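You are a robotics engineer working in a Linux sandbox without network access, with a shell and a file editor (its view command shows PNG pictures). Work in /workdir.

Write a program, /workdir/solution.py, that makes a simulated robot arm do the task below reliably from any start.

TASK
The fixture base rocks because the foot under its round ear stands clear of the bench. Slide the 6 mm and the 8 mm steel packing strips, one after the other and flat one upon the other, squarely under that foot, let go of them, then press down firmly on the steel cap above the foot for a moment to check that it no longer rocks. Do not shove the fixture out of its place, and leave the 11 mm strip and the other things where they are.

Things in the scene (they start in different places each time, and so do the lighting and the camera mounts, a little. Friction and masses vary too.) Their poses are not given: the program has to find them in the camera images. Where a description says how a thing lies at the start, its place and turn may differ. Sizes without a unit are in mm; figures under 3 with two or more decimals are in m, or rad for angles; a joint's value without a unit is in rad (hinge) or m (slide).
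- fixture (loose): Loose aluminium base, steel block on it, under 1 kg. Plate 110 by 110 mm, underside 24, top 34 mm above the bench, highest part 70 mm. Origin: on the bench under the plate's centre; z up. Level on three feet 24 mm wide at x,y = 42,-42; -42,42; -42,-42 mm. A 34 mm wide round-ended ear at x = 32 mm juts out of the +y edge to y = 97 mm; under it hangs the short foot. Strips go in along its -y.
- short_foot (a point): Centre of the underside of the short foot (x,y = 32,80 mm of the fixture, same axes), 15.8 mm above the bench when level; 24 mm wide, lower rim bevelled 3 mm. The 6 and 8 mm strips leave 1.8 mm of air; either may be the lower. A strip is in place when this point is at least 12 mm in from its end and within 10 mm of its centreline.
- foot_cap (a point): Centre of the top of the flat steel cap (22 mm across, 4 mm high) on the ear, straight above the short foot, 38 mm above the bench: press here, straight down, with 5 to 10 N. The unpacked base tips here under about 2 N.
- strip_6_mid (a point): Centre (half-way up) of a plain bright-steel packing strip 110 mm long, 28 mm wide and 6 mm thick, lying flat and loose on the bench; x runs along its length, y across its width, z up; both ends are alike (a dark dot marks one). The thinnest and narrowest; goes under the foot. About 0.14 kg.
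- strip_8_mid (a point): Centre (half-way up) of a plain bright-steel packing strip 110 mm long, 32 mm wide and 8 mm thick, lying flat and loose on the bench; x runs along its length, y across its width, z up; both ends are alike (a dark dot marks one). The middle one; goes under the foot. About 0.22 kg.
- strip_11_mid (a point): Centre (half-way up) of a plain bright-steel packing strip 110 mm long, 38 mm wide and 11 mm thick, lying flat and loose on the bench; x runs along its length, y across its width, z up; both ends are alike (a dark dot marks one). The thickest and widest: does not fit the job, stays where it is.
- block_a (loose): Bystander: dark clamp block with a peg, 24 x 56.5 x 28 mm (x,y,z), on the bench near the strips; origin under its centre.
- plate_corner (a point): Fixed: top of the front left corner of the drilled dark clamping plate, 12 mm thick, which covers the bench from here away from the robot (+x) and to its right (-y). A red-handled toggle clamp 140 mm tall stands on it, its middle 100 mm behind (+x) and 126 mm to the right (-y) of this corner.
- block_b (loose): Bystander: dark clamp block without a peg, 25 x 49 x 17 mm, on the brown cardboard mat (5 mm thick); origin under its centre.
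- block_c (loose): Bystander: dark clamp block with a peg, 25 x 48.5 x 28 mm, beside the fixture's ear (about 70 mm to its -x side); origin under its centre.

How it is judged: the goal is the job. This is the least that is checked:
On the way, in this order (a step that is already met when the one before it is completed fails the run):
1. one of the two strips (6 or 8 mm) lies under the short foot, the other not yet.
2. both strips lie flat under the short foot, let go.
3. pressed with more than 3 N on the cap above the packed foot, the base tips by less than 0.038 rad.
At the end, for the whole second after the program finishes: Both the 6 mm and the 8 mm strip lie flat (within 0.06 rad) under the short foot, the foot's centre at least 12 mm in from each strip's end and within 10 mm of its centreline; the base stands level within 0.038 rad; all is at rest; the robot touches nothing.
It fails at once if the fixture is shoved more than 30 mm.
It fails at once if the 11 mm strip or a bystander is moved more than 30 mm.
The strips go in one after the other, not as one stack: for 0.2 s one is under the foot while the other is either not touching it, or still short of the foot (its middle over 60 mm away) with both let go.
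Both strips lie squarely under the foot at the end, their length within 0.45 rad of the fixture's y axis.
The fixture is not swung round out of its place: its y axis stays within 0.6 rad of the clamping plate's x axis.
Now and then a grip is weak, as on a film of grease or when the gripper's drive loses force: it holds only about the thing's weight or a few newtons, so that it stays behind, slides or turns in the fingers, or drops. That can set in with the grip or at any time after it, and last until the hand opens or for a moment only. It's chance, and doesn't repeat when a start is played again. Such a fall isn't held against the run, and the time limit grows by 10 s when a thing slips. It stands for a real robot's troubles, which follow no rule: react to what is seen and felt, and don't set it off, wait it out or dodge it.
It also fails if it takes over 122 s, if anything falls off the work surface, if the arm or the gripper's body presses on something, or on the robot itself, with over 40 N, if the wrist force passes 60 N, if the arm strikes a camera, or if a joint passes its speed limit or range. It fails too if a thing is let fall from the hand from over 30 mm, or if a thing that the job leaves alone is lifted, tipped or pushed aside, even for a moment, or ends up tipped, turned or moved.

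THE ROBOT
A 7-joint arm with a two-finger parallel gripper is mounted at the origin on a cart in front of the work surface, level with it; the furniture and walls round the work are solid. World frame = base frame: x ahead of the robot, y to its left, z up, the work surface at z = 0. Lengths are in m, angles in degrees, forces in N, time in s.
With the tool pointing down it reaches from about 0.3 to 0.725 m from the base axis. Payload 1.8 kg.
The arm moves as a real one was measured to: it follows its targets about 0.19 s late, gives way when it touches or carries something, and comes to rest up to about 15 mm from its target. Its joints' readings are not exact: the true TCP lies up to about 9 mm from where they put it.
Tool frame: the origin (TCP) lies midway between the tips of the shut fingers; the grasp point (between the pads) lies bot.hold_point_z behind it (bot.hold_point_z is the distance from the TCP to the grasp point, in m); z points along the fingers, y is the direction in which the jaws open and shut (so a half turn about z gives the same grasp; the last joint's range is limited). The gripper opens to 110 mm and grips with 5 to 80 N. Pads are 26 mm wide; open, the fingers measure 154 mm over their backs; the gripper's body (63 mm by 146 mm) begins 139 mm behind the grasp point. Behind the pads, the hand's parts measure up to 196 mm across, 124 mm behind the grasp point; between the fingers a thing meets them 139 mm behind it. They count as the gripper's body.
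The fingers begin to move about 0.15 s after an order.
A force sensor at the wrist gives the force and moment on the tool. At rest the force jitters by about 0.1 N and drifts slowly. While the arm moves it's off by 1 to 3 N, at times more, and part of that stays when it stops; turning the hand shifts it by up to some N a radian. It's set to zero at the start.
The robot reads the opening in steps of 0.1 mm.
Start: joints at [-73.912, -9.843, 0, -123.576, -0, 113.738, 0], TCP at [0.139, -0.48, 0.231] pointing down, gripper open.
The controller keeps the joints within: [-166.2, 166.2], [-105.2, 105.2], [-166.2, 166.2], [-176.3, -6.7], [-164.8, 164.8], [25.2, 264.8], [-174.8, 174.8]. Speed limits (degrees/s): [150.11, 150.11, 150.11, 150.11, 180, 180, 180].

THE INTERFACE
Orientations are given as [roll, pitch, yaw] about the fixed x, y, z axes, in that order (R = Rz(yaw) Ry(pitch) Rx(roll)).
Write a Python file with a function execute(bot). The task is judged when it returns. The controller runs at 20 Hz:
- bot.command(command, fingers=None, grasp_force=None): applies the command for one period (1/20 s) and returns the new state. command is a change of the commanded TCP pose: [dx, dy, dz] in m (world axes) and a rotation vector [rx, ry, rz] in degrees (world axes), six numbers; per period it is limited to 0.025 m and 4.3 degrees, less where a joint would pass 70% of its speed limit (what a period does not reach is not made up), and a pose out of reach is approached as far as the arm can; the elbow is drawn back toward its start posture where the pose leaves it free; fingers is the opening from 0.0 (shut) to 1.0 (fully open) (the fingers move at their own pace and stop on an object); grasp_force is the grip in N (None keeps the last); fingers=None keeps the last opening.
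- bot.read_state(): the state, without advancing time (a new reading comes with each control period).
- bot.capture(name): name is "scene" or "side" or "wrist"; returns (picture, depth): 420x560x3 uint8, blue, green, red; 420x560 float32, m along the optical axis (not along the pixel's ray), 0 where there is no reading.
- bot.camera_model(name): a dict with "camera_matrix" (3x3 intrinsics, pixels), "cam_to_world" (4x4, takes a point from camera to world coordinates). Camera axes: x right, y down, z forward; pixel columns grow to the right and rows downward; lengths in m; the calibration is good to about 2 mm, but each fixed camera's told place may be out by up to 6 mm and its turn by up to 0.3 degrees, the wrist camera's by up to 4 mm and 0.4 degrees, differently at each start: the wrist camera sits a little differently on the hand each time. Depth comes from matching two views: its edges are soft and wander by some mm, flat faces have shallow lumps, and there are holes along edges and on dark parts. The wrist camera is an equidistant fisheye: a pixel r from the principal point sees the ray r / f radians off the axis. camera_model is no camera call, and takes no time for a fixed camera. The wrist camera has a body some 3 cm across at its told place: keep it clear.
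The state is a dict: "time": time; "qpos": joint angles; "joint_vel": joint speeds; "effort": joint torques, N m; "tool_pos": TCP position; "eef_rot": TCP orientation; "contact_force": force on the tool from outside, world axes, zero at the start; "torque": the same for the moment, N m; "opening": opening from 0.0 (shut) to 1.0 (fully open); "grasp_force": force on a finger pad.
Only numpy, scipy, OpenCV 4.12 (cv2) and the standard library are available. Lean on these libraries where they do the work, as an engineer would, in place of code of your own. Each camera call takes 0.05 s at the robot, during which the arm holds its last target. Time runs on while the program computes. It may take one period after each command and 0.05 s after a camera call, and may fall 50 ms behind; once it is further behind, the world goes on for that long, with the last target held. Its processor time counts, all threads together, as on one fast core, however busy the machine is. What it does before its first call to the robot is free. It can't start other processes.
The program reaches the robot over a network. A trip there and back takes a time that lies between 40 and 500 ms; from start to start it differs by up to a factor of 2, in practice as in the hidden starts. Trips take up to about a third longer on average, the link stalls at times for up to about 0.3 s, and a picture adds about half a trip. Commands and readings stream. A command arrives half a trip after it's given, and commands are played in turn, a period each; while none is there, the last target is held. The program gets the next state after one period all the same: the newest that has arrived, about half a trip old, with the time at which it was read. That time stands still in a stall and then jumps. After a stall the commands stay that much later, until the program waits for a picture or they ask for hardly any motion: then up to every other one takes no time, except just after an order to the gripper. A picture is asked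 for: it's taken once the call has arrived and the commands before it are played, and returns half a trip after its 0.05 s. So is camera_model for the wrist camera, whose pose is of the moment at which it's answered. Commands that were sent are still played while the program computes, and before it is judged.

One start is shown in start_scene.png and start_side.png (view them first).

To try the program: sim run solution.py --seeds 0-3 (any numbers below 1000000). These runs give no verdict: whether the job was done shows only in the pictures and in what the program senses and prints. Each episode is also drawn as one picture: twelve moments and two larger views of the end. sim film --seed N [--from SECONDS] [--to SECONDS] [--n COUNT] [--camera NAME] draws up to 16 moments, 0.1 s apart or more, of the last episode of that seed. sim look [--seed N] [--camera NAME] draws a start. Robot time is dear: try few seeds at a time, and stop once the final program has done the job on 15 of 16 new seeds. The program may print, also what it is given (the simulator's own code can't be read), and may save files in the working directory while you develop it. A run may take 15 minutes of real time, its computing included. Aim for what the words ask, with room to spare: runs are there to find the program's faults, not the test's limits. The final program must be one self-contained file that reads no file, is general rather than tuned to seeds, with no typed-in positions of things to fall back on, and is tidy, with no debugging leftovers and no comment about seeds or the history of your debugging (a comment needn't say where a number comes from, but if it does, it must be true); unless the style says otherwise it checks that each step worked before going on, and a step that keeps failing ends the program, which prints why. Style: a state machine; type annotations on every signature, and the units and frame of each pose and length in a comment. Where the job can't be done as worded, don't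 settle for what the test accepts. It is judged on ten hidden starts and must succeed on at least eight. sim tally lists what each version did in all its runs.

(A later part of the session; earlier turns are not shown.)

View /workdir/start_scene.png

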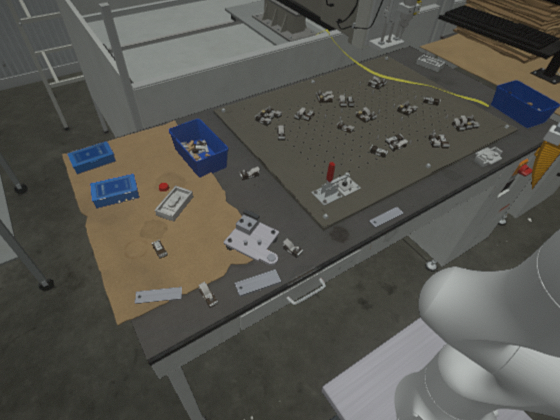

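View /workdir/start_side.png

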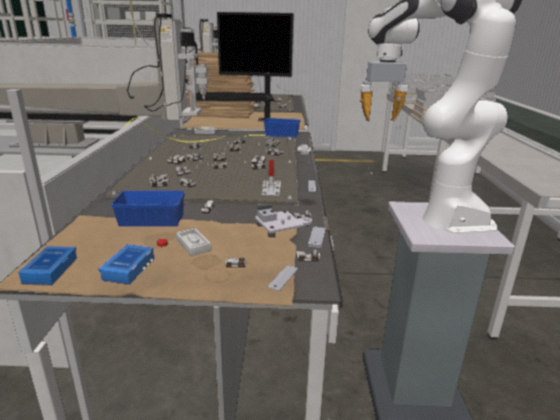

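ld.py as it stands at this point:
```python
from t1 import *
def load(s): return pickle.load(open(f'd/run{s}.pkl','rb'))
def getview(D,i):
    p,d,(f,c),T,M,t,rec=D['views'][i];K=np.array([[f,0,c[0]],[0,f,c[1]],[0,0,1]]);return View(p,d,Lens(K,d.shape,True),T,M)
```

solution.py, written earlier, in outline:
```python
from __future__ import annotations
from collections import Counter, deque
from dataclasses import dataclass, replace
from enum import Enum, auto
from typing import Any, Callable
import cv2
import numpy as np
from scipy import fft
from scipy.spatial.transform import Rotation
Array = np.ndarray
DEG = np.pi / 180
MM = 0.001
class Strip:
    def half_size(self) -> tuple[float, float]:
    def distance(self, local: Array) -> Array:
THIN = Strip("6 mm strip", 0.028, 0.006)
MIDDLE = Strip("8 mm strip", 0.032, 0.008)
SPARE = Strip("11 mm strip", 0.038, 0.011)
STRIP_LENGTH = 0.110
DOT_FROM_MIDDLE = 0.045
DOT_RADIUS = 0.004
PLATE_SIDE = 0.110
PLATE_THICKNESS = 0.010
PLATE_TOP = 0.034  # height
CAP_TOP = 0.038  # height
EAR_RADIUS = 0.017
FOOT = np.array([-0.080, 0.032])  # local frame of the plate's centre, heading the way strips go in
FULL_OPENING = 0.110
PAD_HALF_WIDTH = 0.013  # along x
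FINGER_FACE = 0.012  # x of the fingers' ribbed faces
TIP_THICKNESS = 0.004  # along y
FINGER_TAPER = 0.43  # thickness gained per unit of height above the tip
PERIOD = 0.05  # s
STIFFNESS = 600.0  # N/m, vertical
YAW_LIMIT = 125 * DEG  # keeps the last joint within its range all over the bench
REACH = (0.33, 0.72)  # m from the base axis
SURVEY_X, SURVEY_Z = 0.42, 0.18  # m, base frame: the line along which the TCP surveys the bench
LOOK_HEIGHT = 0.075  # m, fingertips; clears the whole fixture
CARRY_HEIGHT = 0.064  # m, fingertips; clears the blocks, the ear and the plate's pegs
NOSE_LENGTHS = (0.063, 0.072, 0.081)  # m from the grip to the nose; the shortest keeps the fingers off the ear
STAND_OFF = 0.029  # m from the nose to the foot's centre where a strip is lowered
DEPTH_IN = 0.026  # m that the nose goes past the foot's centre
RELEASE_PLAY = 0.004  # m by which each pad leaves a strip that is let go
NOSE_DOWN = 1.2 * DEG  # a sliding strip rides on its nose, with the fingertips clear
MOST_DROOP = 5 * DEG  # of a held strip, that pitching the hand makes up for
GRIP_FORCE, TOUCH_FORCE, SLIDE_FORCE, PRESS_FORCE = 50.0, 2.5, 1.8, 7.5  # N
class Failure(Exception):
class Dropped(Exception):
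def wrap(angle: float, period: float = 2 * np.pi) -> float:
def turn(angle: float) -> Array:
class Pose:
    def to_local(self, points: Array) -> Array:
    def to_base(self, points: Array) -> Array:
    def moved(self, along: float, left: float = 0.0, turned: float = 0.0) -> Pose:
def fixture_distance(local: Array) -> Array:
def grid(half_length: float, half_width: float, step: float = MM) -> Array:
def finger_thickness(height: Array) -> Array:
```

```bash
cd /workdir; python3 - <<'E'
from ld import *
import solution as S
for s in (104,157):
    D=load(s);vs=[getview(D,i) for i in range(3)]
    j=Job.__new__(Job);j.strips={};j.packed=[];j.find_strips(vs);xy,h=D['views'][1][6][0][:2];F=Pose(xy,h);j.view=vs[1]
    o=j.known_obstacles([THIN,MIDDLE]);o=o[(o[:,2]>.01)&(fixture_distance(F.to_local(o[:,:2]))>.006)]
    for so,name in ((.029,'whole way'),(-.026,'end pose')):
        S.STAND_OFF=so
        for n in NOSE_LENGTHS: print(s,name,n,[round(Approach(t*DEG,0,n).room(F,o)*1e3) for t in range(0,19,3)])
    S.STAND_OFF=.029
E
```

```bash
cd /workdir; wc solution.py; sed -n '1,/^# -* motion/p' solution.py
```

```bash
cd /workdir; sed -n '/^# -* motion/,/^# -* the job/p' solution.py
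```

```bash
cd /workdir; sed -n '/^# -* the job/,$p' solution.py
```

```text
104 whole way 0.063 [-7, -5, -4, -3, -1, 0, 1]
104 whole way 0.072 [-5, -3, -1, 0, 2, 4, 5]
104 whole way 0.081 [-2, 0, 2, 3, 5, 7, 9]
104 end pose 0.063 [-7, -5, -4, -3, -1, 0, 1]
104 end pose 0.072 [-5, -3, -1, 0, 2, 4, 5]
104 end pose 0.081 [-2, 0, 2, 3, 5, 7, 9]
157 whole way 0.063 [-16, -13, -10, -7, -4, -1, 2]
157 whole way 0.072 [-16, -13, -10, -7, -4, -1, 2]
157 whole way 0.081 [-16, -13, -10, -7, -4, -1, 2]
157 end pose 0.063 [0, 1, 0, -1, -1, -1, 2]
157 end pose 0.072 [-7, -7, -7, -6, -4, -1, 2]
157 end pose 0.081 [-14, -13, -10, -7, -4, -1, 2]
```

```text
 1091  6536 55554 solution.py
"""Pack the fixture's short foot with the 6 mm and 8 mm strips, then press on the cap to prove it.

Units: lengths in m, angles in rad, forces in N, time in s, unless a comment says otherwise.
Frames:
  base   the robot's base frame as its joint readings give it (x ahead, y left, z up).
  tool   origin between the fingertips, z along the fingers, y along the jaws' travel.
  local  the plan-view frame of a Pose: first axis along its heading, second to the left of it.
A "height" is measured up from the bench plane that the wrist camera sees.
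A "hand pose" is [x, y, z, tilt about x, tilt about y, yaw] of the TCP in the base frame; with no
tilt the fingers point straight down. The "nose" of a strip is the end that goes under the foot.
"""
from __future__ import annotations

from collections import Counter, deque
from dataclasses import dataclass, replace
from enum import Enum, auto
from typing import Any, Callable

import cv2
import numpy as np
from scipy import fft
from scipy.spatial.transform import Rotation

Array = np.ndarray
DEG = np.pi / 180
MM = 0.001


@dataclass(frozen=True)
class Strip:
    name: str
    width: float  # m
    thickness: float  # m

    @property
    def half_size(self) -> tuple[float, float]:
        return STRIP_LENGTH / 2, self.width / 2

    def distance(self, local: Array) -> Array:
        """Distance (m, negative inside) of points in the strip's local frame from its outline."""
        return (abs(local) - self.half_size).max(axis=-1)


THIN = Strip("6 mm strip", 0.028, 0.006)
MIDDLE = Strip("8 mm strip", 0.032, 0.008)
SPARE = Strip("11 mm strip", 0.038, 0.011)

# The parts, m.
STRIP_LENGTH = 0.110
DOT_FROM_MIDDLE = 0.045
DOT_RADIUS = 0.004
PLATE_SIDE = 0.110
PLATE_THICKNESS = 0.010
PLATE_TOP = 0.034  # height
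CAP_TOP = 0.038  # height
EAR_RADIUS = 0.017
FOOT = np.array([-0.080, 0.032])  # local frame of the plate's centre, heading the way strips go in

# The hand, m, tool frame.
FULL_OPENING = 0.110
PAD_HALF_WIDTH = 0.013  # along x
FINGER_FACE = 0.012  # x of the fingers' ribbed faces
TIP_THICKNESS = 0.004  # along y
FINGER_TAPER = 0.43  # thickness gained per unit of height above the tip

# The arm.
PERIOD = 0.05  # s
STIFFNESS = 600.0  # N/m, vertical
YAW_LIMIT = 125 * DEG  # keeps the last joint within its range all over the bench
REACH = (0.33, 0.72)  # m from the base axis

# The plan.
SURVEY_X, SURVEY_Z = 0.42, 0.18  # m, base frame: the line along which the TCP surveys the bench
LOOK_HEIGHT = 0.075  # m, fingertips; clears the whole fixture
CARRY_HEIGHT = 0.064  # m, fingertips; clears the blocks, the ear and the plate's pegs
NOSE_LENGTHS = (0.063, 0.072, 0.081)  # m from the grip to the nose; the shortest keeps the fingers off the ear
STAND_OFF = 0.029  # m from the nose to the foot's centre where a strip is lowered
DEPTH_IN = 0.026  # m that the nose goes past the foot's centre
RELEASE_PLAY = 0.004  # m by which each pad leaves a strip that is let go
NOSE_DOWN = 1.2 * DEG  # a sliding strip rides on its nose, with the fingertips clear
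MOST_DROOP = 5 * DEG  # of a held strip, that pitching the hand makes up for
GRIP_FORCE, TOUCH_FORCE, SLIDE_FORCE, PRESS_FORCE = 50.0, 2.5, 1.8, 7.5  # N


class Failure(Exception):
    """The job cannot go on; the message says why."""


class Dropped(Exception):
    """The fingers have closed on nothing while they should be holding a strip."""


# ---------------------------------------------------------------- plan-view geometry

def wrap(angle: float, period: float = 2 * np.pi) -> float:
    return (angle + period / 2) % period - period / 2


def turn(angle: float) -> Array:
    return np.array([[np.cos(angle), -np.sin(angle)], [np.sin(angle), np.cos(angle)]])


@dataclass(frozen=True)
class Pose:
    xy: Array  # m, base frame
    heading: float  # rad from the base x axis

    def to_local(self, points: Array) -> Array:
        return (points - self.xy) @ turn(self.heading)

    def to_base(self, points: Array) -> Array:
        return points @ turn(self.heading).T + self.xy

    def moved(self, along: float, left: float = 0.0, turned: float = 0.0) -> Pose:
        return Pose(self.to_base(np.array([along, left])), wrap(self.heading + turned))


def fixture_distance(local: Array) -> Array:
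    """Distance (m, negative inside) of points in the plate's local frame from plate and ear."""
    plate = abs(local).max(axis=-1) - PLATE_SIDE / 2
    along = local[..., 0] - np.clip(local[..., 0], FOOT[0], 0.0)
    return np.minimum(plate, np.hypot(along, local[..., 1] - FOOT[1]) - EAR_RADIUS)


def grid(half_length: float, half_width: float, step: float = MM) -> Array:
    """Points (m) of a centred grid, indexed [along, across, coordinate]."""
    axes = [np.arange(-round(half / step), round(half / step) + 1) * step for half in (half_length, half_width)]
    return np.stack(np.meshgrid(*axes, indexing="ij"), axis=-1)


def finger_thickness(height: Array) -> Array:
    """Thickness (m) of a finger at a height (m) above its tip."""
    return TIP_THICKNESS + FINGER_TAPER * height


# ---------------------------------------------------------------- perception

def grow(mask: Array, pixels: int) -> Array:
    return cv2.dilate(mask.astype(np.uint8), np.ones((2 * pixels + 1,) * 2, np.uint8)) > 0


def shed_specks(mask: Array) -> Array:
    """The mask without its parts that are under three pixels wide."""
    return grow(~grow(~mask, 1), 1)


def blobs(mask: Array, least: int) -> list[Array]:
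    """The connected parts of a mask that have at least so many pixels, largest first."""
    _, labels, stats, _ = cv2.connectedComponentsWithStats(mask.astype(np.uint8))
    areas = stats[1:, cv2.CC_STAT_AREA]
    return [labels == i + 1 for i in np.argsort(-areas)[:12] if areas[i] >= least]


def brownness(picture: Array) -> Array:
    """0 for grey, about 0.2 for cardboard, over 0.4 for the orange fingers."""
    blue, red = picture[..., 0].astype(np.float32), picture[..., 2].astype(np.float32)
    return (red - blue) / (red + blue + 1)


def transform(matrix: Array, points: Array) -> Array:
    return points @ matrix[:3, :3].T.astype(points.dtype) + matrix[:3, 3].astype(points.dtype)


class Lens:
    """A pinhole or equidistant fisheye lens. Points are in m, in the camera's frame."""

    def __init__(self, matrix: Array, shape: tuple[int, int], fisheye: bool) -> None:
        self.focal, self.centre, self.fisheye = matrix[0, 0], matrix[:2, 2], fisheye
        flat = (np.stack(np.indices(shape)[::-1], axis=-1) - self.centre) / self.focal
        if fisheye:
            angle = np.linalg.norm(flat, axis=-1, keepdims=True) + 1e-9
            flat *= np.tan(angle) / angle
        self.rays = np.dstack([flat, np.ones(shape)]).astype(np.float32)

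    def points(self, depth: Array) -> Array:
        return self.rays * depth[..., None]

    def pixels(self, points: Array) -> Array:
        flat = points[..., :2] / points[..., 2:]
        if self.fisheye:
            slope = np.hypot(flat[..., :1], flat[..., 1:]) + 1e-9
            flat = flat * np.arctan(slope) / slope
        return (flat * self.focal + self.centre).astype(np.float32)


@dataclass(frozen=True)
class Sighting:
    pose: Pose  # the middle of a strip (heading toward its dot) or of the plate
    top: float  # m, height of the top face's middle
    slope: tuple[float, float] = (0.0, 0.0)  # rise of the top face per unit of base x and y
    seen: float = 0.0  # share of the top face that shows
    score: float = 0.0  # mm^2 of evidence for this pose, less that against it

    def top_at(self, xy: Array) -> Array:
        """Height (m) of the top face's plane over points (m, base frame)."""
        return self.top + (xy - self.pose.xy) @ np.array(self.slope)


@dataclass(frozen=True)
class Hold:
    """How a strip lies in the fingers, tool frame."""
    nose: float  # m, x of the nose
    below: float  # m, z of the nose's lower edge
    droop: float  # rad, positive with the nose down


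class View:
    """One wrist picture, with every pixel's place in the base frame, its height and its material."""

    def __init__(self, picture: Array, depth: Array, lens: Lens, tool: Array, mount: Array) -> None:
        # tool: tool frame to base frame; mount: camera frame to tool frame (4x4, m).
        self.lens, self.tool, self.camera = lens, tool, tool @ mount
        valid = depth > 0
        holes_filled = np.where(valid, depth, cv2.dilate(depth, np.ones((5, 5), np.uint8)))
        self.points = transform(self.camera, lens.points(holes_filled))
        brown = brownness(picture)
        off_centre = np.linalg.norm(self.points[..., :2] - self.camera[:2, 3], axis=-1)
        near = valid & (off_centre < 0.35)
        radius = np.linalg.norm(self.points[..., :2], axis=-1)
        self.usable = (off_centre < 0.27) & (radius > REACH[0]) & (radius < REACH[1])  # in reach, heights exact
        self.plane = self._fit_bench(near & (abs(brown) < 0.09) & (abs(self.points[..., 2]) < 0.025))

        raw = (self.points[..., 2] - self.bench_z(self.points[..., :2])).astype(np.float32)
        weight = cv2.GaussianBlur(valid.astype(np.float32), (0, 0), 1.0)
        self.height = cv2.GaussianBlur(np.clip(raw, -0.02, 0.09) * valid, (0, 0), 1.0) / (weight + 1e-6)
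        bench = near & (abs(raw) < 0.001)
        brown -= np.median(brown[bench])
        self.light = picture / np.median(picture[bench], axis=0).astype(np.float32)  # bench = 1
        self.known = (weight > 0.3) & ~grow(brown > 0.38, 4)  # has depth and is no finger
        self.mat = self.known & (brown > 0.09) & (self.light[..., 2] > 1.3)
        self.grey = self.known & (brown < 0.09)
        self.bright = self.grey & (self.light[..., 0] > 1.42)
        self.solid = self.known & valid & ~grow(self.mat, 2) & (self.height > 0.004) & (raw < 0.075)

    def _fit_bench(self, candidates: Array) -> Array:
        """Coefficients of z = a x + b y + c (m, base frame) of the lowest broad grey surface."""
        points = self.points[candidates][::7].astype(float)
        if len(points) < 200:
            raise Failure("the wrist camera sees no bare bench")
        design = np.c_[points[:, :2], np.ones(len(points))]
        plane = np.array([0.0, 0.0, np.percentile(points[:, 2], 20)])
        for band in (0.005, 0.004, 0.003, 0.003, 0.002, 0.002, 0.002):
            inliers = abs(points[:, 2] - design @ plane) < band
            plane = np.linalg.lstsq(design[inliers], points[inliers, 2], rcond=None)[0]
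        return plane

    def bench_z(self, xy: Array) -> Array:
        return xy @ self.plane[:2] + self.plane[2]

    def sample(self, image: Array, points: Array) -> Array:
        """The image's values where a 2-D array of points (m, base frame) appears in it."""
        pixels = self.lens.pixels(transform(np.linalg.inv(self.camera), points))
        return cv2.remap(image.astype(np.float32), pixels, None, cv2.INTER_LINEAR)

    def middle(self, mask: Array) -> Array:
        """Plan-view mean (m, base frame) of the masked pixels."""
        return self.points[mask][:, :2].mean(axis=0).astype(float)

    def obstacles(self) -> Array:
        """Rows of [x, y, height] (m, base frame) for all that stands on the bench, mat aside."""
        return np.c_[self.points[self.solid][:, :2], self.height[self.solid]]

    def match(self, outline: Callable[[Array], Array], size: tuple[float, float], thickness: float,
              guess: Sighting, search: tuple[float, float], turns: Array, prior: Callable[[Pose], float],
              pull: float, dotted: bool) -> Sighting:
        """Fit the bright top face of a flat part, which may be partly covered, in the plane of a guess.

        outline gives the distance (m) from the face's edge in its local frame, size its half extents (m).
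        It is sought within search (m; along, across) of the guess, turned from it by each of turns.
        Bright pixels in the plane count for a pose, most along its edges; lower surfaces count against
        it; whatever is higher could hide the face and counts for nothing. prior is a cost in mm^2,
        and pull the cost of each mm^2 of squared distance from the guess.
        """
        above = self.height - guess.top_at(self.points[..., :2])
        level = (above > -thickness / 2) & (above < 0.0025)
        face = self.bright & level & ~grow(self.bright & (above > 0.0035), 3)
        dot = self.grey & level & ~self.bright & grow(face, 4) & (above > -0.0015)
        lower = np.clip(-(above + 0.0002) / 0.0008, 0, 1) * (self.known & ~(self.grey & level))
        radius = np.hypot(size[0] + search[0], size[1] + search[1]) + 0.004
        plan = guess.pose.xy + grid(radius, radius)
        evidence = self.sample(np.dstack([face, lower, dot]),
                               np.dstack([plan, self.bench_z(plan) + guess.top_at(plan)]))

        local = grid(size[0] + 0.004, size[1] + 0.004)
        distance = outline(local)
        inside = np.clip(0.5 - distance / MM, 0, 1)
        rim = -np.clip(distance / MM, -1, 1) * np.clip(3 - abs(distance) / MM, 0, 1)
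        spot = np.linalg.norm(local - [DOT_FROM_MIDDLE, 0], axis=-1) < DOT_RADIUS
        kernel = np.stack([inside + rim, -0.6 * inside, 3.0 * spot * dotted]).astype(np.float32)
        margin = np.round(np.array(search) / MM).astype(int)
        shape = np.array(inside.shape) + 2 * margin
        padded = [fft.next_fast_len(int(length), real=True) for length in shape]
        spectrum = fft.rfft2(kernel, padded).conj()
        straying = pull * (grid(*search) ** 2).sum(axis=-1) / MM ** 2

        def best_at(heading: float) -> Sighting:
            rotation = turn(-heading)  # acts on (column, row) pairs
            shift = (len(evidence) - 1) / 2 - rotation @ (shape[::-1] - 1) / 2
            patch = cv2.warpAffine(evidence, np.c_[rotation, shift], (int(shape[1]), int(shape[0])),
                                   flags=cv2.INTER_LINEAR | cv2.WARP_INVERSE_MAP)
            scores = fft.irfft2((fft.rfft2(patch.transpose(2, 0, 1), padded) * spectrum).sum(axis=0), padded)
            scores = scores[:straying.shape[0], :straying.shape[1]] - straying
            row, column = np.unravel_index(scores.argmax(), scores.shape)
            pose = Pose(guess.pose.xy, heading).moved(*(np.array([row, column]) - margin) * MM)
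            shown = patch[row:row + inside.shape[0], column:column + inside.shape[1], 0]
            return Sighting(pose, float(guess.top_at(pose.xy)), guess.slope,
                            float((shown * inside).sum() / inside.sum()), float(scores[row, column]) - prior(pose))

        coarse = max(map(best_at, guess.pose.heading + turns), key=lambda found: found.score)
        return max(map(best_at, coarse.pose.heading + np.arange(-2.5, 2.6, 0.5) * DEG), key=lambda found: found.score)

    def find_fixture(self, guess: Pose, turns: Array) -> Sighting:
        """The plate's centre, near a guess at it; its heading is the way the strips go in."""
        return self.match(fixture_distance, (EAR_RADIUS - FOOT[0], PLATE_SIDE / 2), PLATE_THICKNESS,
                          Sighting(guess, PLATE_TOP), (0.03, 0.03), turns, lambda pose: 0.0, 0.0, False)

    def refind_strip(self, strip: Strip, expected: Sighting, slack: float) -> Sighting:
        """A strip within slack (m) along its length of where it is expected; unseen, the nearest hiding place."""
        def prior(pose: Pose) -> float:
            return (wrap(pose.heading - expected.pose.heading, np.pi) / (5 * DEG)) ** 2

        turns = np.arange(-20, 21, 4) * DEG
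        return self.match(strip.distance, strip.half_size, strip.thickness, expected, (slack, 0.022),
                          np.r_[turns, turns + np.pi], prior, 0.05, True)

    def _strip_through(self, strip: Strip, face: Sighting, likely_heading: float | None) -> Sighting:
        """The best-fitting strip, at any heading, whose top face takes in this bit of face."""
        def prior(pose: Pose) -> float:
            return 0.0 if likely_heading is None else (wrap(pose.heading - likely_heading) / (15 * DEG)) ** 2

        return self.match(strip.distance, strip.half_size, strip.thickness, face, strip.half_size,
                          np.arange(0, 360, 5) * DEG, prior, 0.0, True)

    def find_strip(self, strip: Strip, likely_heading: float | None, others: dict[Strip, Sighting]) -> Sighting | None:
        """A strip in reach that lies flat on the bench, however little of it shows, clear of the others."""
        tall = grow(self.solid & (self.height > SPARE.thickness + 0.006), 10)
        faces = self.bright & (abs(self.height - strip.thickness) < 0.0025) & ~tall & self.usable
        for other, sighting in others.items():
            faces[faces] = other.distance(sighting.pose.to_local(self.points[faces][:, :2])) > 0.012
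        level = [blob for blob in blobs(shed_specks(faces), 10)
                 if abs(np.percentile(self.height[blob], 60) - strip.thickness) < 0.001]
        found = (self._strip_through(strip, Sighting(Pose(self.middle(blob), 0.0), strip.thickness), likely_heading)
                 for blob in level[:2])
        return max((each for each in found if each.score > 30), key=lambda each: each.score, default=None)

    def find_fallen_strip(self, strip: Strip, near: Array, others: dict[Strip, Sighting],
                          fixture: Pose) -> Sighting | None:
        """A strip that lies on or leans against something, near a point (m, base frame)."""
        faces = (self.bright & (self.height > 0.004) & (self.height < 0.06)
                 & (np.linalg.norm(self.points[..., :2] - near, axis=-1) < 0.15))
        xy, height = self.points[faces][:, :2], self.height[faces]
        taken = (fixture_distance(fixture.to_local(xy)) < 0.010) & (height > PLATE_TOP - PLATE_THICKNESS)
        for other, sighting in others.items():
            taken |= (other.distance(sighting.pose.to_local(xy)) < 0.010) & (abs(height - sighting.top) < 0.001)
        faces[faces] = ~taken
        found = []
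        for blob in blobs(~grow(~faces, 1), 400)[:3]:
            middle, heights = self.middle(blob), self.height[blob]
            design = np.c_[self.points[blob][:, :2] - middle, np.ones(len(heights))]
            inliers = np.ones(len(heights), bool)
            for share in (80, 70, 60, 60, 60):
                plane = np.linalg.lstsq(design[inliers], heights[inliers], rcond=None)[0]
                misfit = abs(heights - design @ plane)
                inliers = misfit <= np.percentile(misfit, share)
            face = Sighting(Pose(middle, 0.0), float(plane[2]), (float(plane[0]), float(plane[1])))
            if min(cv2.minAreaRect(design[inliers, :2].astype(np.float32))[1]) < strip.width + 0.004:
                found.append(self._strip_through(strip, face, None))
        return max((each for each in found if each.score > 900), key=lambda each: each.score, default=None)

    def hiding_place(self, strip: Strip, heading: float) -> Sighting | None:
        """Where a strip that shows nowhere must be: under the part of the mat that stands higher than it."""
        raised = blobs(self.mat & (self.height > strip.thickness + 0.001) & self.usable, 500)
        if not raised:
            return None
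        return self.refind_strip(strip, Sighting(Pose(self.middle(raised[0]), heading), strip.thickness), 0.03)

    def find_hold(self, strip: Strip) -> Hold | None:
        """The strip in the lifted hand, or None if nothing flat lies between the fingers."""
        points = transform(np.linalg.inv(self.tool), self.points[self.bright].astype(float))
        x, z = points[(abs(points[:, 1]) < strip.width / 2 - 0.005) & (abs(points[:, 2]) < 0.035)][:, ::2].T
        on_strip = (abs(x) < 0.022) & (abs(z + strip.thickness) < 0.012)
        for band in (0.004, 0.003, 0.002, 0.0015):
            if on_strip.sum() < 150:
                return None
            line = np.polyfit(x[on_strip], z[on_strip], 1)
            on_strip = (abs(z - np.polyval(line, x)) < band) & (abs(x) < STRIP_LENGTH)
        ahead = grid(0.055, 0.006, MM / 2) + [0.060, 0.0]
        ray = transform(self.tool, np.dstack([ahead, np.polyval(line, ahead[..., 0])]))
        gap = ray[..., 2] - self.bench_z(ray[..., :2]) - self.sample(self.height, ray)
        end = int(np.argmax(np.median(gap, axis=1) > 0.012))
        step = -np.gradient(self.sample(self.light[..., 0], ray).mean(axis=1))
        first = max(end - 12, 0)
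        if step[first:end + 12].max() > 0.04:  # where the end shows in colour, that is sharper than depth
            end = first + int(step[first:end + 12].argmax())
        nose = float(ahead[end, 0, 0])
        return Hold(nose, float(np.polyval(line, nose)) + strip.thickness, float(np.arctan(line[0])))


def locate_fixture_roughly(picture: Array, depth: Array, model: dict[str, Any]) -> Array | None:
    """Middle (m, base frame) of the largest grey face at the plate's height in a fixed camera's picture."""
    lens = Lens(np.array(model["camera_matrix"]), depth.shape, fisheye=False)
    points = transform(np.array(model["cam_to_world"]), lens.points(depth))
    radius = np.linalg.norm(points[..., :2], axis=-1)
    face = ((depth > 0) & (abs(points[..., 2] - PLATE_TOP) < 0.012) & (abs(brownness(picture)) < 0.1)
            & (radius > REACH[0]) & (radius < REACH[1] + PLATE_SIDE))
    found = blobs(shed_specks(face), 200)
    return points[found[0]][:, :2].mean(axis=0).astype(float) if found else None


def mount_error(picture: Array, points: Array) -> Array:
    """How far (m, tool frame) the wide-open fingers appear from where they are; points are in that frame."""
    fingers = ~grow(brownness(picture) < 0.38, 1)
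    x, y, _ = points[fingers & (points[..., 2] > -0.06) & (points[..., 2] < -0.01)].T
    inner = [np.median(y[(x < 0.004) & (side * y > 0)]) for side in (1, -1)]
    face = np.percentile(x[abs(y - np.mean(inner)) > FULL_OPENING / 2 + 0.003], 75)
    return np.clip(np.nan_to_num([face - FINGER_FACE, np.mean(inner), 0.0]), -0.007, 0.007)


# ---------------------------------------------------------------- motion
```

```text
# ---------------------------------------------------------------- motion

def orientation(hand: Array) -> Rotation:
    return Rotation.from_rotvec([hand[3], hand[4], 0.0]) * Rotation.from_euler("xyz", [np.pi, 0.0, hand[5]])


class Arm:
    """Drives the soft, late arm along a reference hand pose and trims out its standing error."""

    TRIM_GAIN = 1.1  # 1/s
    FORCE_GAIN = 1.1  # 1/s
    LAG = (5, 17)  # periods by which a reading may trail the reference
    REVERSAL = 0.003  # m that the joints' friction throws the TCP outward when it starts to rise

    def __init__(self, bot: Any) -> None:
        self.bot = bot
        self.state = bot.read_state()
        self.reference = self.hand()  # hand pose
        self.sent = self.reference.copy()  # hand pose: the controller's target
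        self.trim = np.zeros(6)  # target less reference
        self.trimmed = np.ones(6)  # 1 for each coordinate whose error is being trimmed
        self.history = deque([self.reference.copy()] * self.LAG[1], maxlen=self.LAG[1])
        self.forces = deque([np.zeros(3)], maxlen=3)  # N, base frame
        self.force_zero = np.zeros(3)  # N, base frame
        self.leaning: float | None = None  # N to keep on whatever is below, in place of a height
        self.opening = FULL_OPENING  # m, as ordered
        self.held_width: float | None = None  # m

    def tool(self) -> Array:
        """Tool frame to base frame, 4x4."""
        matrix = np.eye(4)
        matrix[:3, :3] = Rotation.from_euler("xyz", self.state["eef_rot"], degrees=True).as_matrix()
        matrix[:3, 3] = self.state["tool_pos"]
        return matrix

    def hand(self) -> Array:
        """The hand pose as read."""
        tool = self.tool()
        return np.r_[tool[:3, 3], tool[1, 2], -tool[0, 2], np.arctan2(tool[1, 0], tool[0, 0])]

    def gap(self) -> float:
        """The opening, m; on a strip it reads some mm under the strip's width, as the pads give."""
        return self.state["opening"] * FULL_OPENING

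    def grip_is_weak(self) -> bool:
        return self.state["grasp_force"] < GRIP_FORCE / 2

    def force(self) -> Array:
        """Force on the tool since zero_force, N, base frame."""
        return np.mean(self.forces, axis=0) - self.force_zero

    def zero_force(self) -> None:
        self.force_zero = np.mean(self.forces, axis=0)

    def tick(self) -> None:
        """Send one period's command and take in the newest reading."""
        step = self.reference + self.trim - self.sent
        target = self.sent + step / max(1.0, np.linalg.norm(step[:3]) / 0.024, np.linalg.norm(step[3:]) / (4.2 * DEG))
        rotation = (orientation(target) * orientation(self.sent).inv()).as_rotvec(degrees=True)
        last_time = self.state["time"]
        self.state = self.bot.command([*(target - self.sent)[:3], *rotation],
                                      fingers=self.opening / FULL_OPENING, grasp_force=GRIP_FORCE)
        self.sent = target
        self.history.append(self.reference.copy())
        if self.state["time"] > last_time:
            self.forces.append(np.array(self.state["contact_force"]))
            self._correct()
        if self.held_width is not None and self.gap() < self.held_width / 2:
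            self.held_width = None
            raise Dropped

    def _correct(self) -> None:
        # The delay is not known, so the error is taken to the nearest of the recent references.
        errors = (np.array(self.history)[:-self.LAG[0]] - self.hand()) * self.trimmed
        scale = np.array([1, 1, 1, 0.2, 0.2, 0.2])  # m per unit
        if self.leaning is not None:
            errors[:, 2] = 0.0
            shortfall = self.leaning - self.force()[2]
            self.reference[2] -= np.clip(self.FORCE_GAIN * shortfall / STIFFNESS, -0.02, 0.012) * PERIOD
        error = errors[np.linalg.norm(errors * scale, axis=1).argmin()]
        if np.linalg.norm(np.ptp(np.array(self.history), axis=0) * scale) < 0.07:
            self.trim += self.TRIM_GAIN * PERIOD * np.clip(error, -0.008 / scale, 0.008 / scale)

    def wait(self, duration: float) -> None:
        for _ in range(round(duration / PERIOD)):
            self.tick()

    def glide(self, goal: Array, speed: float = 0.26, stop: Callable[[], bool] | None = None) -> bool:
        """Move the reference smoothly to a hand pose at a mean speed (m/s). False if stop cut it short."""
        change = goal - self.reference
        duration = max(np.linalg.norm(change[:3]) / speed, abs(change[5]) / (55 * DEG), 0.3)
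        phase = np.linspace(0, 1, int(np.ceil(duration / PERIOD)) + 1)
        transit = speed > 0.15
        first_trim, stale_trim = self.trim.copy(), self.trim.copy()
        for share in np.diff(phase ** 2 * (3 - 2 * phase)):
            self.reference += share * change
            if transit:  # the standing error is mostly friction, and does not carry over to another place
                stale_trim -= share * first_trim
                self.trim = stale_trim.copy()
            self.tick()
            if stop is not None and stop():
                return False
        return True

    def rise_to(self, z: float, speed: float = 0.09) -> None:
        """Leave any contact and go straight up to z (m, base frame)."""
        self.leaning, self.trimmed = None, np.ones(6)
        self.trim[:2] -= self.REVERSAL * self.reference[:2] / np.linalg.norm(self.reference[:2])
        goal = self.reference.copy()
        goal[2] = z
        self.glide(goal, speed)

    def settle(self, along: float, across: float, upright: float, timeout: float = 3.0) -> bool:
        """Wait for the TCP to come within these distances (m) of its reference along tool x, y and z.

        False if it is still more than twice as far off after the timeout (s).
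        """
        allowed = np.array([along, across, upright, 0.9 * DEG, 0.9 * DEG, 1.5 * DEG])
        for _ in range(round(timeout / PERIOD)):
            self.tick()
            error = self.hand() - self.reference
            error[:2] = error[:2] @ turn(self.reference[5])
            if (abs(error) < allowed).all():
                break
        return bool((abs(error) < 2 * allowed).all())

    def come_to_rest(self) -> None:
        trimmed, self.trimmed = self.trimmed, np.zeros(6)
        self.wait(0.4)
        for _ in range(30):
            if abs(np.array(self.state["joint_vel"])).max() < 1.5:  # degrees/s
                break
            self.tick()
        self.trimmed = trimmed
        offset = self.hand() - self.sent  # beyond what friction explains, the controller has cut commands short
        self.sent += offset * (abs(offset) > [0.022, 0.022, 0.022, 3 * DEG, 3 * DEG, 5 * DEG])

    def lean(self, force: float, timeout: float = 3.5) -> bool:
        """Sink until the hand bears on what is below with about this force (N), and keep it so."""
        self.leaning = force
        for _ in range(round(timeout / PERIOD)):
            self.tick()
            if self.force()[2] > 0.75 * force:
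                return True
        return False

    def set_fingers(self, opening: float) -> None:
        """Order an opening (m) and wait until the fingers have stopped."""
        self.opening = opening
        start, was, gaps = self.state["time"], self.gap(), deque(maxlen=3)
        while self.state["time"] < start + 2.0:
            last_time = self.state["time"]
            self.tick()
            if self.state["time"] > last_time:
                gaps.append(self.gap())
            arrived = abs(self.gap() - opening) < 0.001 or (opening == 0 and self.gap() < was - 0.002)
            if len(gaps) == 3 and np.ptp(gaps) < 0.0003 and arrived:
                return


# ---------------------------------------------------------------- planning

@dataclass(frozen=True)
class Grip:
    along: float  # m, in the strip's local frame
    left: float  # m, in the strip's local frame
    opening: float  # m
    room: float  # m, the least free space between the strip and an obstacle, less a finger


def outline_points(strip: Strip, sighting: Sighting) -> Array:
    """Rows of [x, y, height] (m, base frame) all over a strip, its covered parts too."""
    xy = sighting.pose.to_base(grid(*strip.half_size, 0.002).reshape(-1, 2))
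    return np.c_[xy, sighting.top_at(xy)]


def nearest(distances: Array) -> float:
    """The least of some distances (m), a few stray points aside; 1 m if there are no more than those."""
    return float(np.sort(np.r_[distances, np.ones(4)])[3])


def around_strip(strip: Strip, sighting: Sighting, obstacles: Array) -> tuple[Array, Array]:
    """The obstacles that stand above a strip's underside: places in its local frame and rise above it (m)."""
    local = sighting.pose.to_local(obstacles[:, :2])
    rise = obstacles[:, 2] - sighting.top_at(obstacles[:, :2]) + strip.thickness
    own = (strip.distance(local) < 0.004) & (rise < strip.thickness + 0.004)
    keep = ~own & (rise > 0.003)
    return local[keep], rise[keep]


def plan_grip(strip: Strip, sighting: Sighting, obstacles: Array, nose: float, play: float, may_turn: bool) -> Grip:
    """A grip at least nose (m) from one end with room for both fingers; play (m) is wanted at each pad.

    It lies ahead of the strip's middle only if the hand may turn round to make the other end the nose.
    """
    local, rise = around_strip(strip, sighting, obstacles)
    free = abs(local[:, 1]) - strip.width / 2 - finger_thickness(rise)

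    def grip_at(along: float) -> Grip:
        beside = abs(local[:, 0] - along) < PAD_HALF_WIDTH + 0.006
        rooms = [nearest(free[beside & (side * local[:, 1] > 0)]) for side in (1, -1)]
        left, right = (np.clip(max(room / 2, room - 0.007), 0.003, play) for room in rooms)
        left, right = min(left, right + 0.006), min(right, left + 0.006)
        return Grip(along, (left - right) / 2, strip.width + left + right, min(rooms))

    def cost(grip: Grip) -> float:
        return abs(grip.along) + 8 * max(0.013 - grip.room, 0.0) + 0.015 * (grip.along > 0)

    offsets = np.arange(nose - STRIP_LENGTH / 2, 0.040, 0.003)
    return min(map(grip_at, np.r_[-offsets, offsets] if may_turn else -offsets), key=cost)


def plan_draw_out(strip: Strip, sighting: Sighting, fixture: Pose, obstacles: Array) -> float:
    """How far (m) to draw a strip along its length so that it can be lifted past the fixture."""
    local, rise = around_strip(strip, sighting, obstacles[fixture_distance(fixture.to_local(obstacles[:, :2])) > 0.012])
    along = local[abs(local[:, 1]) < strip.width / 2 + finger_thickness(rise), 0]
    back, forth = (max(nearest(abs(along[way * along > 0])) - STRIP_LENGTH / 2 - 0.008, 0.0) for way in (-1, 1))
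    shifts = np.clip(sorted(np.arange(-18, 19) * 0.005, key=abs), -back, forth)
    body = grid(*strip.half_size, 0.004)
    enough = 0.010 if sighting.seen > 0.02 else 0.020
    return float(max(shifts, key=lambda shift: min(enough, fixture_distance(
        fixture.to_local(sighting.pose.moved(shift).to_base(body))).min())))


@dataclass(frozen=True)
class Approach:
    """How the strips are brought to the foot."""
    turned: float = 0.0  # rad from the fixture's axis
    left: float = 0.0  # m from the foot's centre
    nose: float = NOSE_LENGTHS[0]  # m

    def lane(self, fixture: Pose) -> Pose:
        """The line that the strips slide along, with its origin abreast of the foot's centre."""
        return fixture.moved(*FOOT, self.turned).moved(0.0, self.left)

    def room(self, fixture: Pose, obstacles: Array) -> float:
        """Free space (m) round what the strip and the fingers sweep on the way in."""
        along, left = self.lane(fixture).to_local(obstacles[:, :2]).T
        beside = abs(left) - MIDDLE.width / 2
        from_strip = np.max([beside, along - DEPTH_IN, -along - STAND_OFF - STRIP_LENGTH], axis=0)
        from_fingers = np.max([beside - RELEASE_PLAY - finger_thickness(obstacles[:, 2]),
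                               along + self.nose - DEPTH_IN - PAD_HALF_WIDTH - 0.003,
                               -along - self.nose - STAND_OFF - PAD_HALF_WIDTH - 0.003], axis=0)
        return nearest(np.minimum(from_strip, from_fingers))


def plan_approach(fixture: Pose, obstacles: Array) -> Approach:
    """The squarest approach that has room to spare, or else the one with the most room."""
    def merit(approach: Approach) -> float:
        awkwardness = 0.012 * abs(approach.turned) + 0.5 * abs(approach.left) + 0.12 * approach.nose
        return min(approach.room(fixture, near), 0.012) - awkwardness

    near = obstacles[np.linalg.norm(obstacles[:, :2] - fixture.to_base(FOOT), axis=1) < 0.17]
    return max((Approach(turned, left, nose) for turned in np.arange(-18, 19, 3) * DEG
                for left in (0.0, -0.003, 0.003) for nose in NOSE_LENGTHS), key=merit)


def facing(pose: Pose, wanted: float) -> Pose:
    """The same strip, with the end as its nose that is nearer the wanted heading and in the wrist's range."""
    ends = [end for end in (pose.moved(0.0), pose.moved(0.0, turned=np.pi)) if abs(end.heading) <= YAW_LIMIT]
    return min(ends, key=lambda end: abs(wrap(end.heading - wanted)))


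# ---------------------------------------------------------------- the job
```

```text
# ---------------------------------------------------------------- the job

class State(Enum):
    SURVEY = auto()
    LOCATE = auto()
    GRASP = auto()
    LIFT = auto()
    CARRY = auto()
    LOWER = auto()
    SLIDE = auto()
    RELEASE = auto()
    INSPECT = auto()
    PUT_DOWN = auto()
    SEARCH = auto()
    PRESS = auto()
    DONE = auto()


class Job:
    """The state machine. Each state's method checks its own result and returns the next state."""

    MOST_SETBACKS = 4  # for each strip, and for the press

    def __init__(self, bot: Any) -> None:
        self.bot, self.arm = bot, Arm(bot)
        self.lens: Lens | None = None
        self.mount = np.eye(4)  # wrist camera frame to tool frame
        self.view: View  # the latest
        self.fixture: Pose  # the plate's centre
        self.approach = Approach()
        self.strips: dict[Strip, Sighting] = {}  # where each was last known to lie
        self.waiting: list[Strip] = []  # still to go in, next first
        self.packed: list[Strip] = []  # under the foot, lowest first
        self.grip: Grip
        self.hold: Hold
        self.pickup: Pose  # the TCP where the held strip was lifted
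        self.has_felt_bench = False
        self.setbacks: Counter[str] = Counter()

    def run(self) -> None:
        state = State.SURVEY
        while state is not State.DONE:
            try:
                state = getattr(self, state.name.lower())()
            except Dropped:
                stayed_behind = state is State.LIFT
                self.rise(LOOK_HEIGHT + 0.01)
                state = self.setback("it slipped out of the fingers", State.LOCATE if stayed_behind else State.SEARCH)

    def setback(self, reason: str, retry: State) -> State:
        subject = self.strip.name if self.waiting else "press"
        self.setbacks[subject] += 1
        if self.setbacks[subject] > self.MOST_SETBACKS:
            raise Failure(f"{subject}: {reason}, after {self.MOST_SETBACKS} earlier setbacks")
        print(f"{self.arm.state['time']:.1f} s, {subject}: {reason}; going on with {retry.name}")
        return retry

    # ---- shared steps

    @property
    def strip(self) -> Strip:
        return self.waiting[0]

    @property
    def stack_height(self) -> float:
        return sum(strip.thickness for strip in self.packed)

    @property
    def lane(self) -> Pose:
        return self.approach.lane(self.fixture)

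    def hand_at(self, pose: Pose, height: float, slope: Array | tuple[float, float] = (0.0, 0.0)) -> Array:
        """The hand pose with its tips at a height (m) over a pose, square to a plane of this slope on the bench."""
        slope_x, slope_y = self.view.plane[:2] + slope
        return np.r_[pose.xy, self.view.bench_z(pose.xy) + height, slope_y, -slope_x, pose.heading]

    def rise(self, height: float) -> None:
        self.arm.rise_to(self.view.bench_z(self.arm.reference[:2]) + height)

    def look(self) -> View:
        self.arm.come_to_rest()
        picture, depth = self.bot.capture("wrist")
        self.arm.state = self.bot.read_state()
        tool = self.arm.tool()
        if self.lens is None:
            model = self.bot.camera_model("wrist")
            self.arm.state = self.bot.read_state()
            self.lens = Lens(np.array(model["camera_matrix"]), depth.shape, fisheye=True)
            self.mount = np.linalg.inv(self.arm.tool()) @ np.array(model["cam_to_world"])
            self.mount[:3, 3] -= mount_error(picture, transform(self.mount, self.lens.points(depth)))
        self.view = View(picture, depth, self.lens, tool, self.mount)
        return self.view

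    def refind_fixture(self) -> None:
        found = self.view.find_fixture(self.fixture, np.arange(-12, 13, 4) * DEG)
        if found.seen < 0.25:
            raise Failure("the fixture is no longer where it was seen")
        self.fixture = found.pose

    def known_obstacles(self, but: list[Strip]) -> Array:
        """Rows of [x, y, height] (m, base frame): what the latest view shows, and strips under the mat."""
        buried = [outline_points(strip, sighting) for strip, sighting in self.strips.items()
                  if strip not in but and strip not in self.packed and sighting.seen < 0.85]
        return np.vstack([self.view.obstacles(), *buried])

    def in_lane(self, sighting: Sighting) -> bool:
        """Whether the strip lies at the right level, in line with the foot, so that it needs only sliding."""
        along, left = self.lane.to_local(sighting.pose.xy)
        level = (abs(sighting.top - self.strip.thickness - self.stack_height) < 0.002
                 and np.hypot(*sighting.slope) < 1.5 * DEG)
        return (level and abs(left) < 0.010 and -0.09 < along < 0
                and abs(wrap(sighting.pose.heading - self.lane.heading)) < 15 * DEG)

    def lowering_pose(self, nose_at: float, height: float) -> Array:
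        """The hand pose that has the held strip's nose at nose_at (m along the lane) and at a height (m)."""
        pitch = NOSE_DOWN - self.hold.droop
        return self.hand_at(self.lane.moved(nose_at - self.hold.nose), height + self.hold.below
                            + pitch * self.hold.nose, -pitch * turn(self.lane.heading)[:, 0])

    def note_where_held(self, support: float) -> None:
        """Record the strip as lying below the hand, flat on something of this height (m)."""
        hand = self.arm.hand()
        pose = Pose(hand[:2], hand[5]).moved(self.hold.nose - STRIP_LENGTH / 2)
        self.strips[self.strip] = Sighting(pose, support + self.strip.thickness)

    def let_go(self, support: float) -> None:
        """Leave the strip on something of this height (m) and lift the hand clear."""
        self.note_where_held(support)
        self.arm.held_width, self.arm.leaning = None, None
        self.arm.trimmed[:3] = 0
        self.arm.set_fingers(self.strip.width + 2 * RELEASE_PLAY)
        self.rise(LOOK_HEIGHT)

    # ---- states

    def survey(self) -> State:
        """Find the fixture and the strips; choose the way in and the order."""
        middle = locate_fixture_roughly(*self.bot.capture("scene"), self.bot.camera_model("scene"))
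        if middle is None:
            raise Failure("the scene camera does not show the fixture")
        views = []
        for x, y, z in ((SURVEY_X, middle[1] - 0.22, SURVEY_Z + 0.02),
                        (max(SURVEY_X, middle[0] - 0.17), middle[1] + 0.04, SURVEY_Z - 0.04),
                        (SURVEY_X, middle[1] + 0.23, SURVEY_Z)):
            self.arm.glide(np.array([x, y, z, 0.0, 0.0, 0.0]))
            views.append(self.look())
        fixture = views[1].find_fixture(Pose(middle, 0.0), np.arange(0, 360, 5) * DEG)
        if fixture.seen < 0.4:
            raise Failure("the wrist camera does not show the fixture")
        self.fixture = fixture.pose
        self.find_strips(views)

        self.view = views[1]
        obstacles = self.known_obstacles(but=[THIN, MIDDLE])
        obstacles = obstacles[(obstacles[:, 2] > MIDDLE.thickness + 0.002)
                              & (fixture_distance(self.fixture.to_local(obstacles[:, :2])) > 0.006)]
        self.approach = plan_approach(self.fixture, obstacles)
        if self.approach.room(self.fixture, obstacles) < -0.003:
            raise Failure("something that must stay where it is blocks the way to the foot")
        thin_in_way = self.approach.room(self.fixture, outline_points(THIN, self.strips[THIN])) < 0.015
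        middle_in_way = self.approach.room(self.fixture, outline_points(MIDDLE, self.strips[MIDDLE])) < 0.0
        self.waiting = [THIN, MIDDLE] if thin_in_way and not middle_in_way else [MIDDLE, THIN]
        return State.LOCATE

    def find_strips(self, views: list[View]) -> None:
        """Take each strip's best sighting, plainest first; one that is mostly covered likely lies like those."""
        def best(strip: Strip, likely_heading: float | None) -> Sighting | None:
            found = filter(None, (view.find_strip(strip, likely_heading, self.strips) for view in views))
            return max(found, key=lambda sighting: sighting.score, default=None)

        first = {strip: best(strip, None) for strip in (THIN, MIDDLE, SPARE)}
        for strip in sorted(first, key=lambda each: -first[each].score if first[each] else 0.0):
            sighting = first[strip]
            if self.strips and (sighting is None or sighting.seen < 0.9):
                usual_heading = float(np.angle(sum(np.exp(1j * each.pose.heading) * each.seen
                                                   for each in self.strips.values())))
                sighting = best(strip, usual_heading)
                if sighting is None and strip is not SPARE:
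                    sighting = views[1].hiding_place(strip, usual_heading)
            if sighting is not None:
                self.strips[strip] = sighting
            elif strip is not SPARE:
                raise Failure(f"the {strip.name} is nowhere to be seen")

    def locate(self) -> State:
        """Look at the next strip from close above and plan the grip."""
        known = self.strips[self.strip]
        pose = facing(known.pose, self.lane.heading)
        for may_turn in (True, False):
            self.arm.opening = 0.07
            self.arm.glide(self.hand_at(pose.moved(-0.030), LOOK_HEIGHT + known.top - self.strip.thickness))
            found = self.look().refind_strip(self.strip, replace(known, pose=pose), 0.025)
            if (known.seen > 0.1 and found.seen < 0.3 * min(known.seen, 0.5)) or found.score < -300:
                return self.setback("it is not where it was last seen", State.SEARCH)
            pose = facing(found.pose, pose.heading)
            self.strips[self.strip] = known = replace(found, pose=pose)
            play = float(np.interp(found.seen, [0.0, 0.05, 0.4], [0.030, 0.016, 0.009]))
            self.grip = plan_grip(self.strip, known, self.known_obstacles(but=[self.strip]), self.approach.nose,
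                                  play, may_turn and abs(wrap(pose.heading + np.pi)) <= YAW_LIMIT)
            if self.grip.along < 0:
                break
            pose = pose.moved(0.0, turned=np.pi)
        if self.grip.room < 0.002:
            raise Failure(f"there is no room for the fingers beside the {self.strip.name}")
        return State.GRASP

    def grasp(self) -> State:
        """Bring the fingertips level with the strip's underside, by feel if that is the bench, and close them."""
        arm, known = self.arm, self.strips[self.strip]
        spot = known.pose.moved(self.grip.along, self.grip.left)
        underside = float(known.top_at(spot.xy)) - self.strip.thickness
        on_bench = underside < 0.0015 and np.hypot(*known.slope) < 1.5 * DEG
        arm.opening = self.grip.opening
        arm.glide(self.hand_at(spot, underside + 0.045, known.slope), 0.08)
        if self.grip.room < 0.02:
            arm.settle(0.003, 0.0015, 0.006)
        arm.glide(self.hand_at(spot, underside + 0.015, known.slope), 0.05)
        if not arm.settle(0.003, 0.002, 0.005):
            self.rise(LOOK_HEIGHT + underside)
            return self.setback("the hand did not settle over it", State.LOCATE)
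        arm.zero_force()
        if on_bench:
            arm.glide(self.hand_at(spot, -0.002), 0.025)
            touched = arm.lean(TOUCH_FORCE)
            misjudged = arm.hand()[2] - self.view.bench_z(spot.xy)
            if not touched or misjudged > (0.003 if self.has_felt_bench else 0.0055):
                self.rise(LOOK_HEIGHT)
                return self.setback("the fingers did not reach the bench", State.LOCATE)
            arm.leaning = None
        else:
            arm.glide(self.hand_at(spot, underside + 0.0015, known.slope), 0.012)
            arm.settle(0.003, 0.002, 0.0008)
        arm.trimmed[:3] = 0
        arm.set_fingers(0.0)
        gap, squeeze = arm.gap(), arm.state["grasp_force"]
        if not -0.011 < gap - self.strip.width < 0.001 or arm.grip_is_weak():
            arm.set_fingers(self.grip.opening)
            self.rise(LOOK_HEIGHT + underside)
            return self.setback(f"the fingers closed to {gap / MM:.1f} mm with {squeeze:.0f} N", State.LOCATE)
        arm.held_width = self.strip.width
        if on_bench:  # the touch shows how far the camera's told place is out along the fingers
            self.mount[2, 3] -= misjudged
            self.view.plane[2] += misjudged
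            self.has_felt_bench = True
        self.hold = Hold(STRIP_LENGTH / 2 - self.grip.along, 0.0, 0.0)
        return State.SLIDE if known.seen > 0.2 and self.in_lane(known) else State.LIFT

    def lift(self) -> State:
        """Draw the strip out from under the fixture if need be, lift it and see how it is held."""
        arm, known = self.arm, self.strips[self.strip]
        shift = plan_draw_out(self.strip, known, self.fixture, self.known_obstacles(but=[self.strip]))
        if abs(shift) > MM:
            goal = arm.reference.copy()
            goal[:2] += shift * turn(goal[5])[:, 0]
            goal[2] = arm.hand()[2] + 0.002
            arm.trimmed = np.ones(6)
            arm.glide(goal, 0.04)
            arm.settle(0.004, 0.004, 0.004, 1.5)
        self.pickup = Pose(arm.hand()[:2], arm.reference[5])
        self.note_where_held(known.top - self.strip.thickness)
        self.rise(CARRY_HEIGHT)
        hold = self.look().find_hold(self.strip)
        if hold is None:
            return self.setback("it hangs askew in the fingers", State.PUT_DOWN)
        self.hold = hold
        if not self.approach.nose - 0.008 < hold.nose < 0.102 or abs(hold.droop) > MOST_DROOP:
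            return self.setback("it is not held as planned", State.PUT_DOWN)
        if arm.grip_is_weak():
            return self.setback("the grip has gone weak", State.PUT_DOWN)
        return State.CARRY

    def carry(self) -> State:
        """Bring the strip over the lane; measure the fixture and the hold again from there."""
        self.arm.glide(self.lowering_pose(-STAND_OFF, CARRY_HEIGHT), 0.2)
        hold = self.look().find_hold(self.strip)
        self.refind_fixture()
        if hold is None or hold.nose < self.approach.nose - 0.011 or abs(hold.droop) > MOST_DROOP:
            return self.setback("it has moved in the fingers", State.PUT_DOWN)
        self.hold = hold
        return State.LOWER

    def lower(self) -> State:
        """Set the nose down in front of the foot, on the bench or on the first strip."""
        arm = self.arm
        arm.glide(self.lowering_pose(-STAND_OFF, CAP_TOP + 0.012), 0.04)
        arm.settle(0.005, 0.005, 0.012, 2.0)
        arm.glide(self.lowering_pose(-STAND_OFF, self.stack_height + 0.010), 0.04)
        if arm.settle(0.005, 0.0025, 0.006):
            arm.zero_force()
            touching = self.lowering_pose(-STAND_OFF, self.stack_height)
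            arm.glide(touching, 0.02)
            if arm.lean(SLIDE_FORCE) and arm.hand()[2] < touching[2] + 0.003:
                return State.SLIDE
        self.rise(CARRY_HEIGHT)
        return self.setback("it did not come down where it should", State.CARRY)

    def slide(self) -> State:
        """Slide the strip in, riding lightly on its nose; stop if it meets anything."""
        arm = self.arm
        arm.leaning, arm.trimmed = SLIDE_FORCE, np.ones(6)
        start, goal = arm.reference.copy(), self.lowering_pose(DEPTH_IN - 0.006, self.stack_height)
        goal[2] = start[2]
        inward = turn(self.lane.heading)[:, 0]

        def jammed() -> bool:
            return -arm.force()[:2] @ inward > 5.0

        arm.glide(goal, 0.025, stop=jammed)
        arm.wait(0.4)
        for _ in range(round(4.0 / PERIOD)):  # creep the last bit, since the arm tends to overshoot
            if jammed():
                break
            if self.lane.to_local(arm.hand()[:2])[0] + self.hold.nose > DEPTH_IN - 0.002:
                return State.RELEASE
            arm.reference[:2] += 0.005 * PERIOD * inward
            arm.tick()
        start[2] = arm.reference[2]
        arm.glide(start, 0.04)
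        arm.come_to_rest()
        self.let_go(self.stack_height)
        return self.setback("it met something on its way in", State.SEARCH)

    def release(self) -> State:
        self.let_go(self.stack_height)
        return State.INSPECT

    def inspect(self) -> State:
        """Check that the strip lies under the foot, as far as the mat lets it be seen."""
        self.arm.opening = 0.08
        self.arm.glide(self.hand_at(self.lane.moved(-0.075), LOOK_HEIGHT), 0.1)
        found = self.look().refind_strip(self.strip, self.strips[self.strip], 0.06)
        self.refind_fixture()
        if found.score < -300:
            return self.setback("it is not under the foot", State.SEARCH)
        self.strips[self.strip] = found = replace(found, pose=facing(found.pose, self.lane.heading))
        along, left = found.pose.to_local(self.fixture.to_base(FOOT))
        depth_in = STRIP_LENGTH / 2 - along
        skew = wrap(found.pose.heading - self.fixture.heading)
        print(f"{self.strip.name}: {depth_in / MM:.0f} mm in, {abs(left) / MM:.0f} mm off centre, "
              f"{abs(skew) / DEG:.0f} degrees off square, {found.seen:.0%} in sight")
        if depth_in < 0.016 or abs(left) > 0.0075 or abs(skew) > 0.4:
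            return self.setback("it is not well under the foot", State.LOCATE)
        self.packed.append(self.waiting.pop(0))
        return State.LOCATE if self.waiting else State.PRESS

    def put_down(self) -> State:
        """Lay a badly held strip back where it was lifted, to take it afresh."""
        arm = self.arm
        support = self.strips[self.strip].top - self.strip.thickness
        if np.linalg.norm(arm.reference[:2] - self.pickup.xy) > 0.02:
            self.rise(CARRY_HEIGHT + 0.04)
            arm.glide(self.hand_at(self.pickup, CARRY_HEIGHT + 0.04), 0.2)
        arm.glide(self.hand_at(self.pickup, support + 0.02), 0.05)
        arm.settle(0.004, 0.004, 0.008, 1.5)
        arm.zero_force()
        arm.glide(self.hand_at(self.pickup, support), 0.025)
        arm.lean(TOUCH_FORCE)
        self.let_go(support)
        return State.LOCATE

    def search(self) -> State:
        """Look for a strip that is not where it should be, around where the hand last had it."""
        arm, strip = self.arm, self.strip
        here = Pose(arm.hand()[:2], arm.hand()[5])
        arm.opening = FULL_OPENING
        arm.glide(self.hand_at(Pose(here.xy - [0.04, 0.0], 0.0), SURVEY_Z - 0.05))
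        view = self.look()
        others = {other: sighting for other, sighting in self.strips.items() if other is not strip}
        found = view.find_strip(strip, None, others)
        if found is None or found.seen < 0.8:
            fallen = view.find_fallen_strip(strip, here.xy, others, self.fixture)
            found = max(filter(None, (found, fallen)), key=lambda each: each.score, default=None)
        if found is None:
            found = view.refind_strip(strip, Sighting(here, strip.thickness), 0.05)
            if found.score < -300:
                raise Failure(f"the {strip.name} is lost")
        self.strips[strip] = found
        return State.LOCATE

    def press(self) -> State:
        """Press on the cap with the shut fingers and feel that it hardly gives."""
        arm, cap = self.arm, self.fixture.moved(*FOOT)
        arm.opening = 0.0
        arm.glide(self.hand_at(cap, LOOK_HEIGHT - 0.01), 0.09)
        arm.glide(self.hand_at(cap, CAP_TOP + 0.008), 0.05)
        if not arm.settle(0.002, 0.002, 0.004):
            self.rise(LOOK_HEIGHT)
            return self.setback("the hand did not settle over the cap", State.PRESS)
        arm.zero_force()
        arm.glide(self.hand_at(cap, CAP_TOP - 0.004), 0.02)
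        arm.trimmed[:] = 0
        pressed = arm.lean(PRESS_FORCE)
        arm.wait(1.5)
        force, give = arm.force()[2], self.view.bench_z(cap.xy) + CAP_TOP - arm.hand()[2]
        print(f"pressed with {force:.1f} N; the cap stood {give / MM:.1f} mm below its level height")
        self.rise(LOOK_HEIGHT + 0.02)
        arm.come_to_rest()
        if not pressed or force < 5.0:
            return self.setback("the force did not build up", State.PRESS)
        if give > 0.006:
            raise Failure("the base still rocks")
        return State.DONE


def execute(bot: Any) -> None:
    try:
        Job(bot).run()
        print("done: the foot is packed and the base stands firm")
    except Failure as failure:
        print(f"stopped: {failure}")
```

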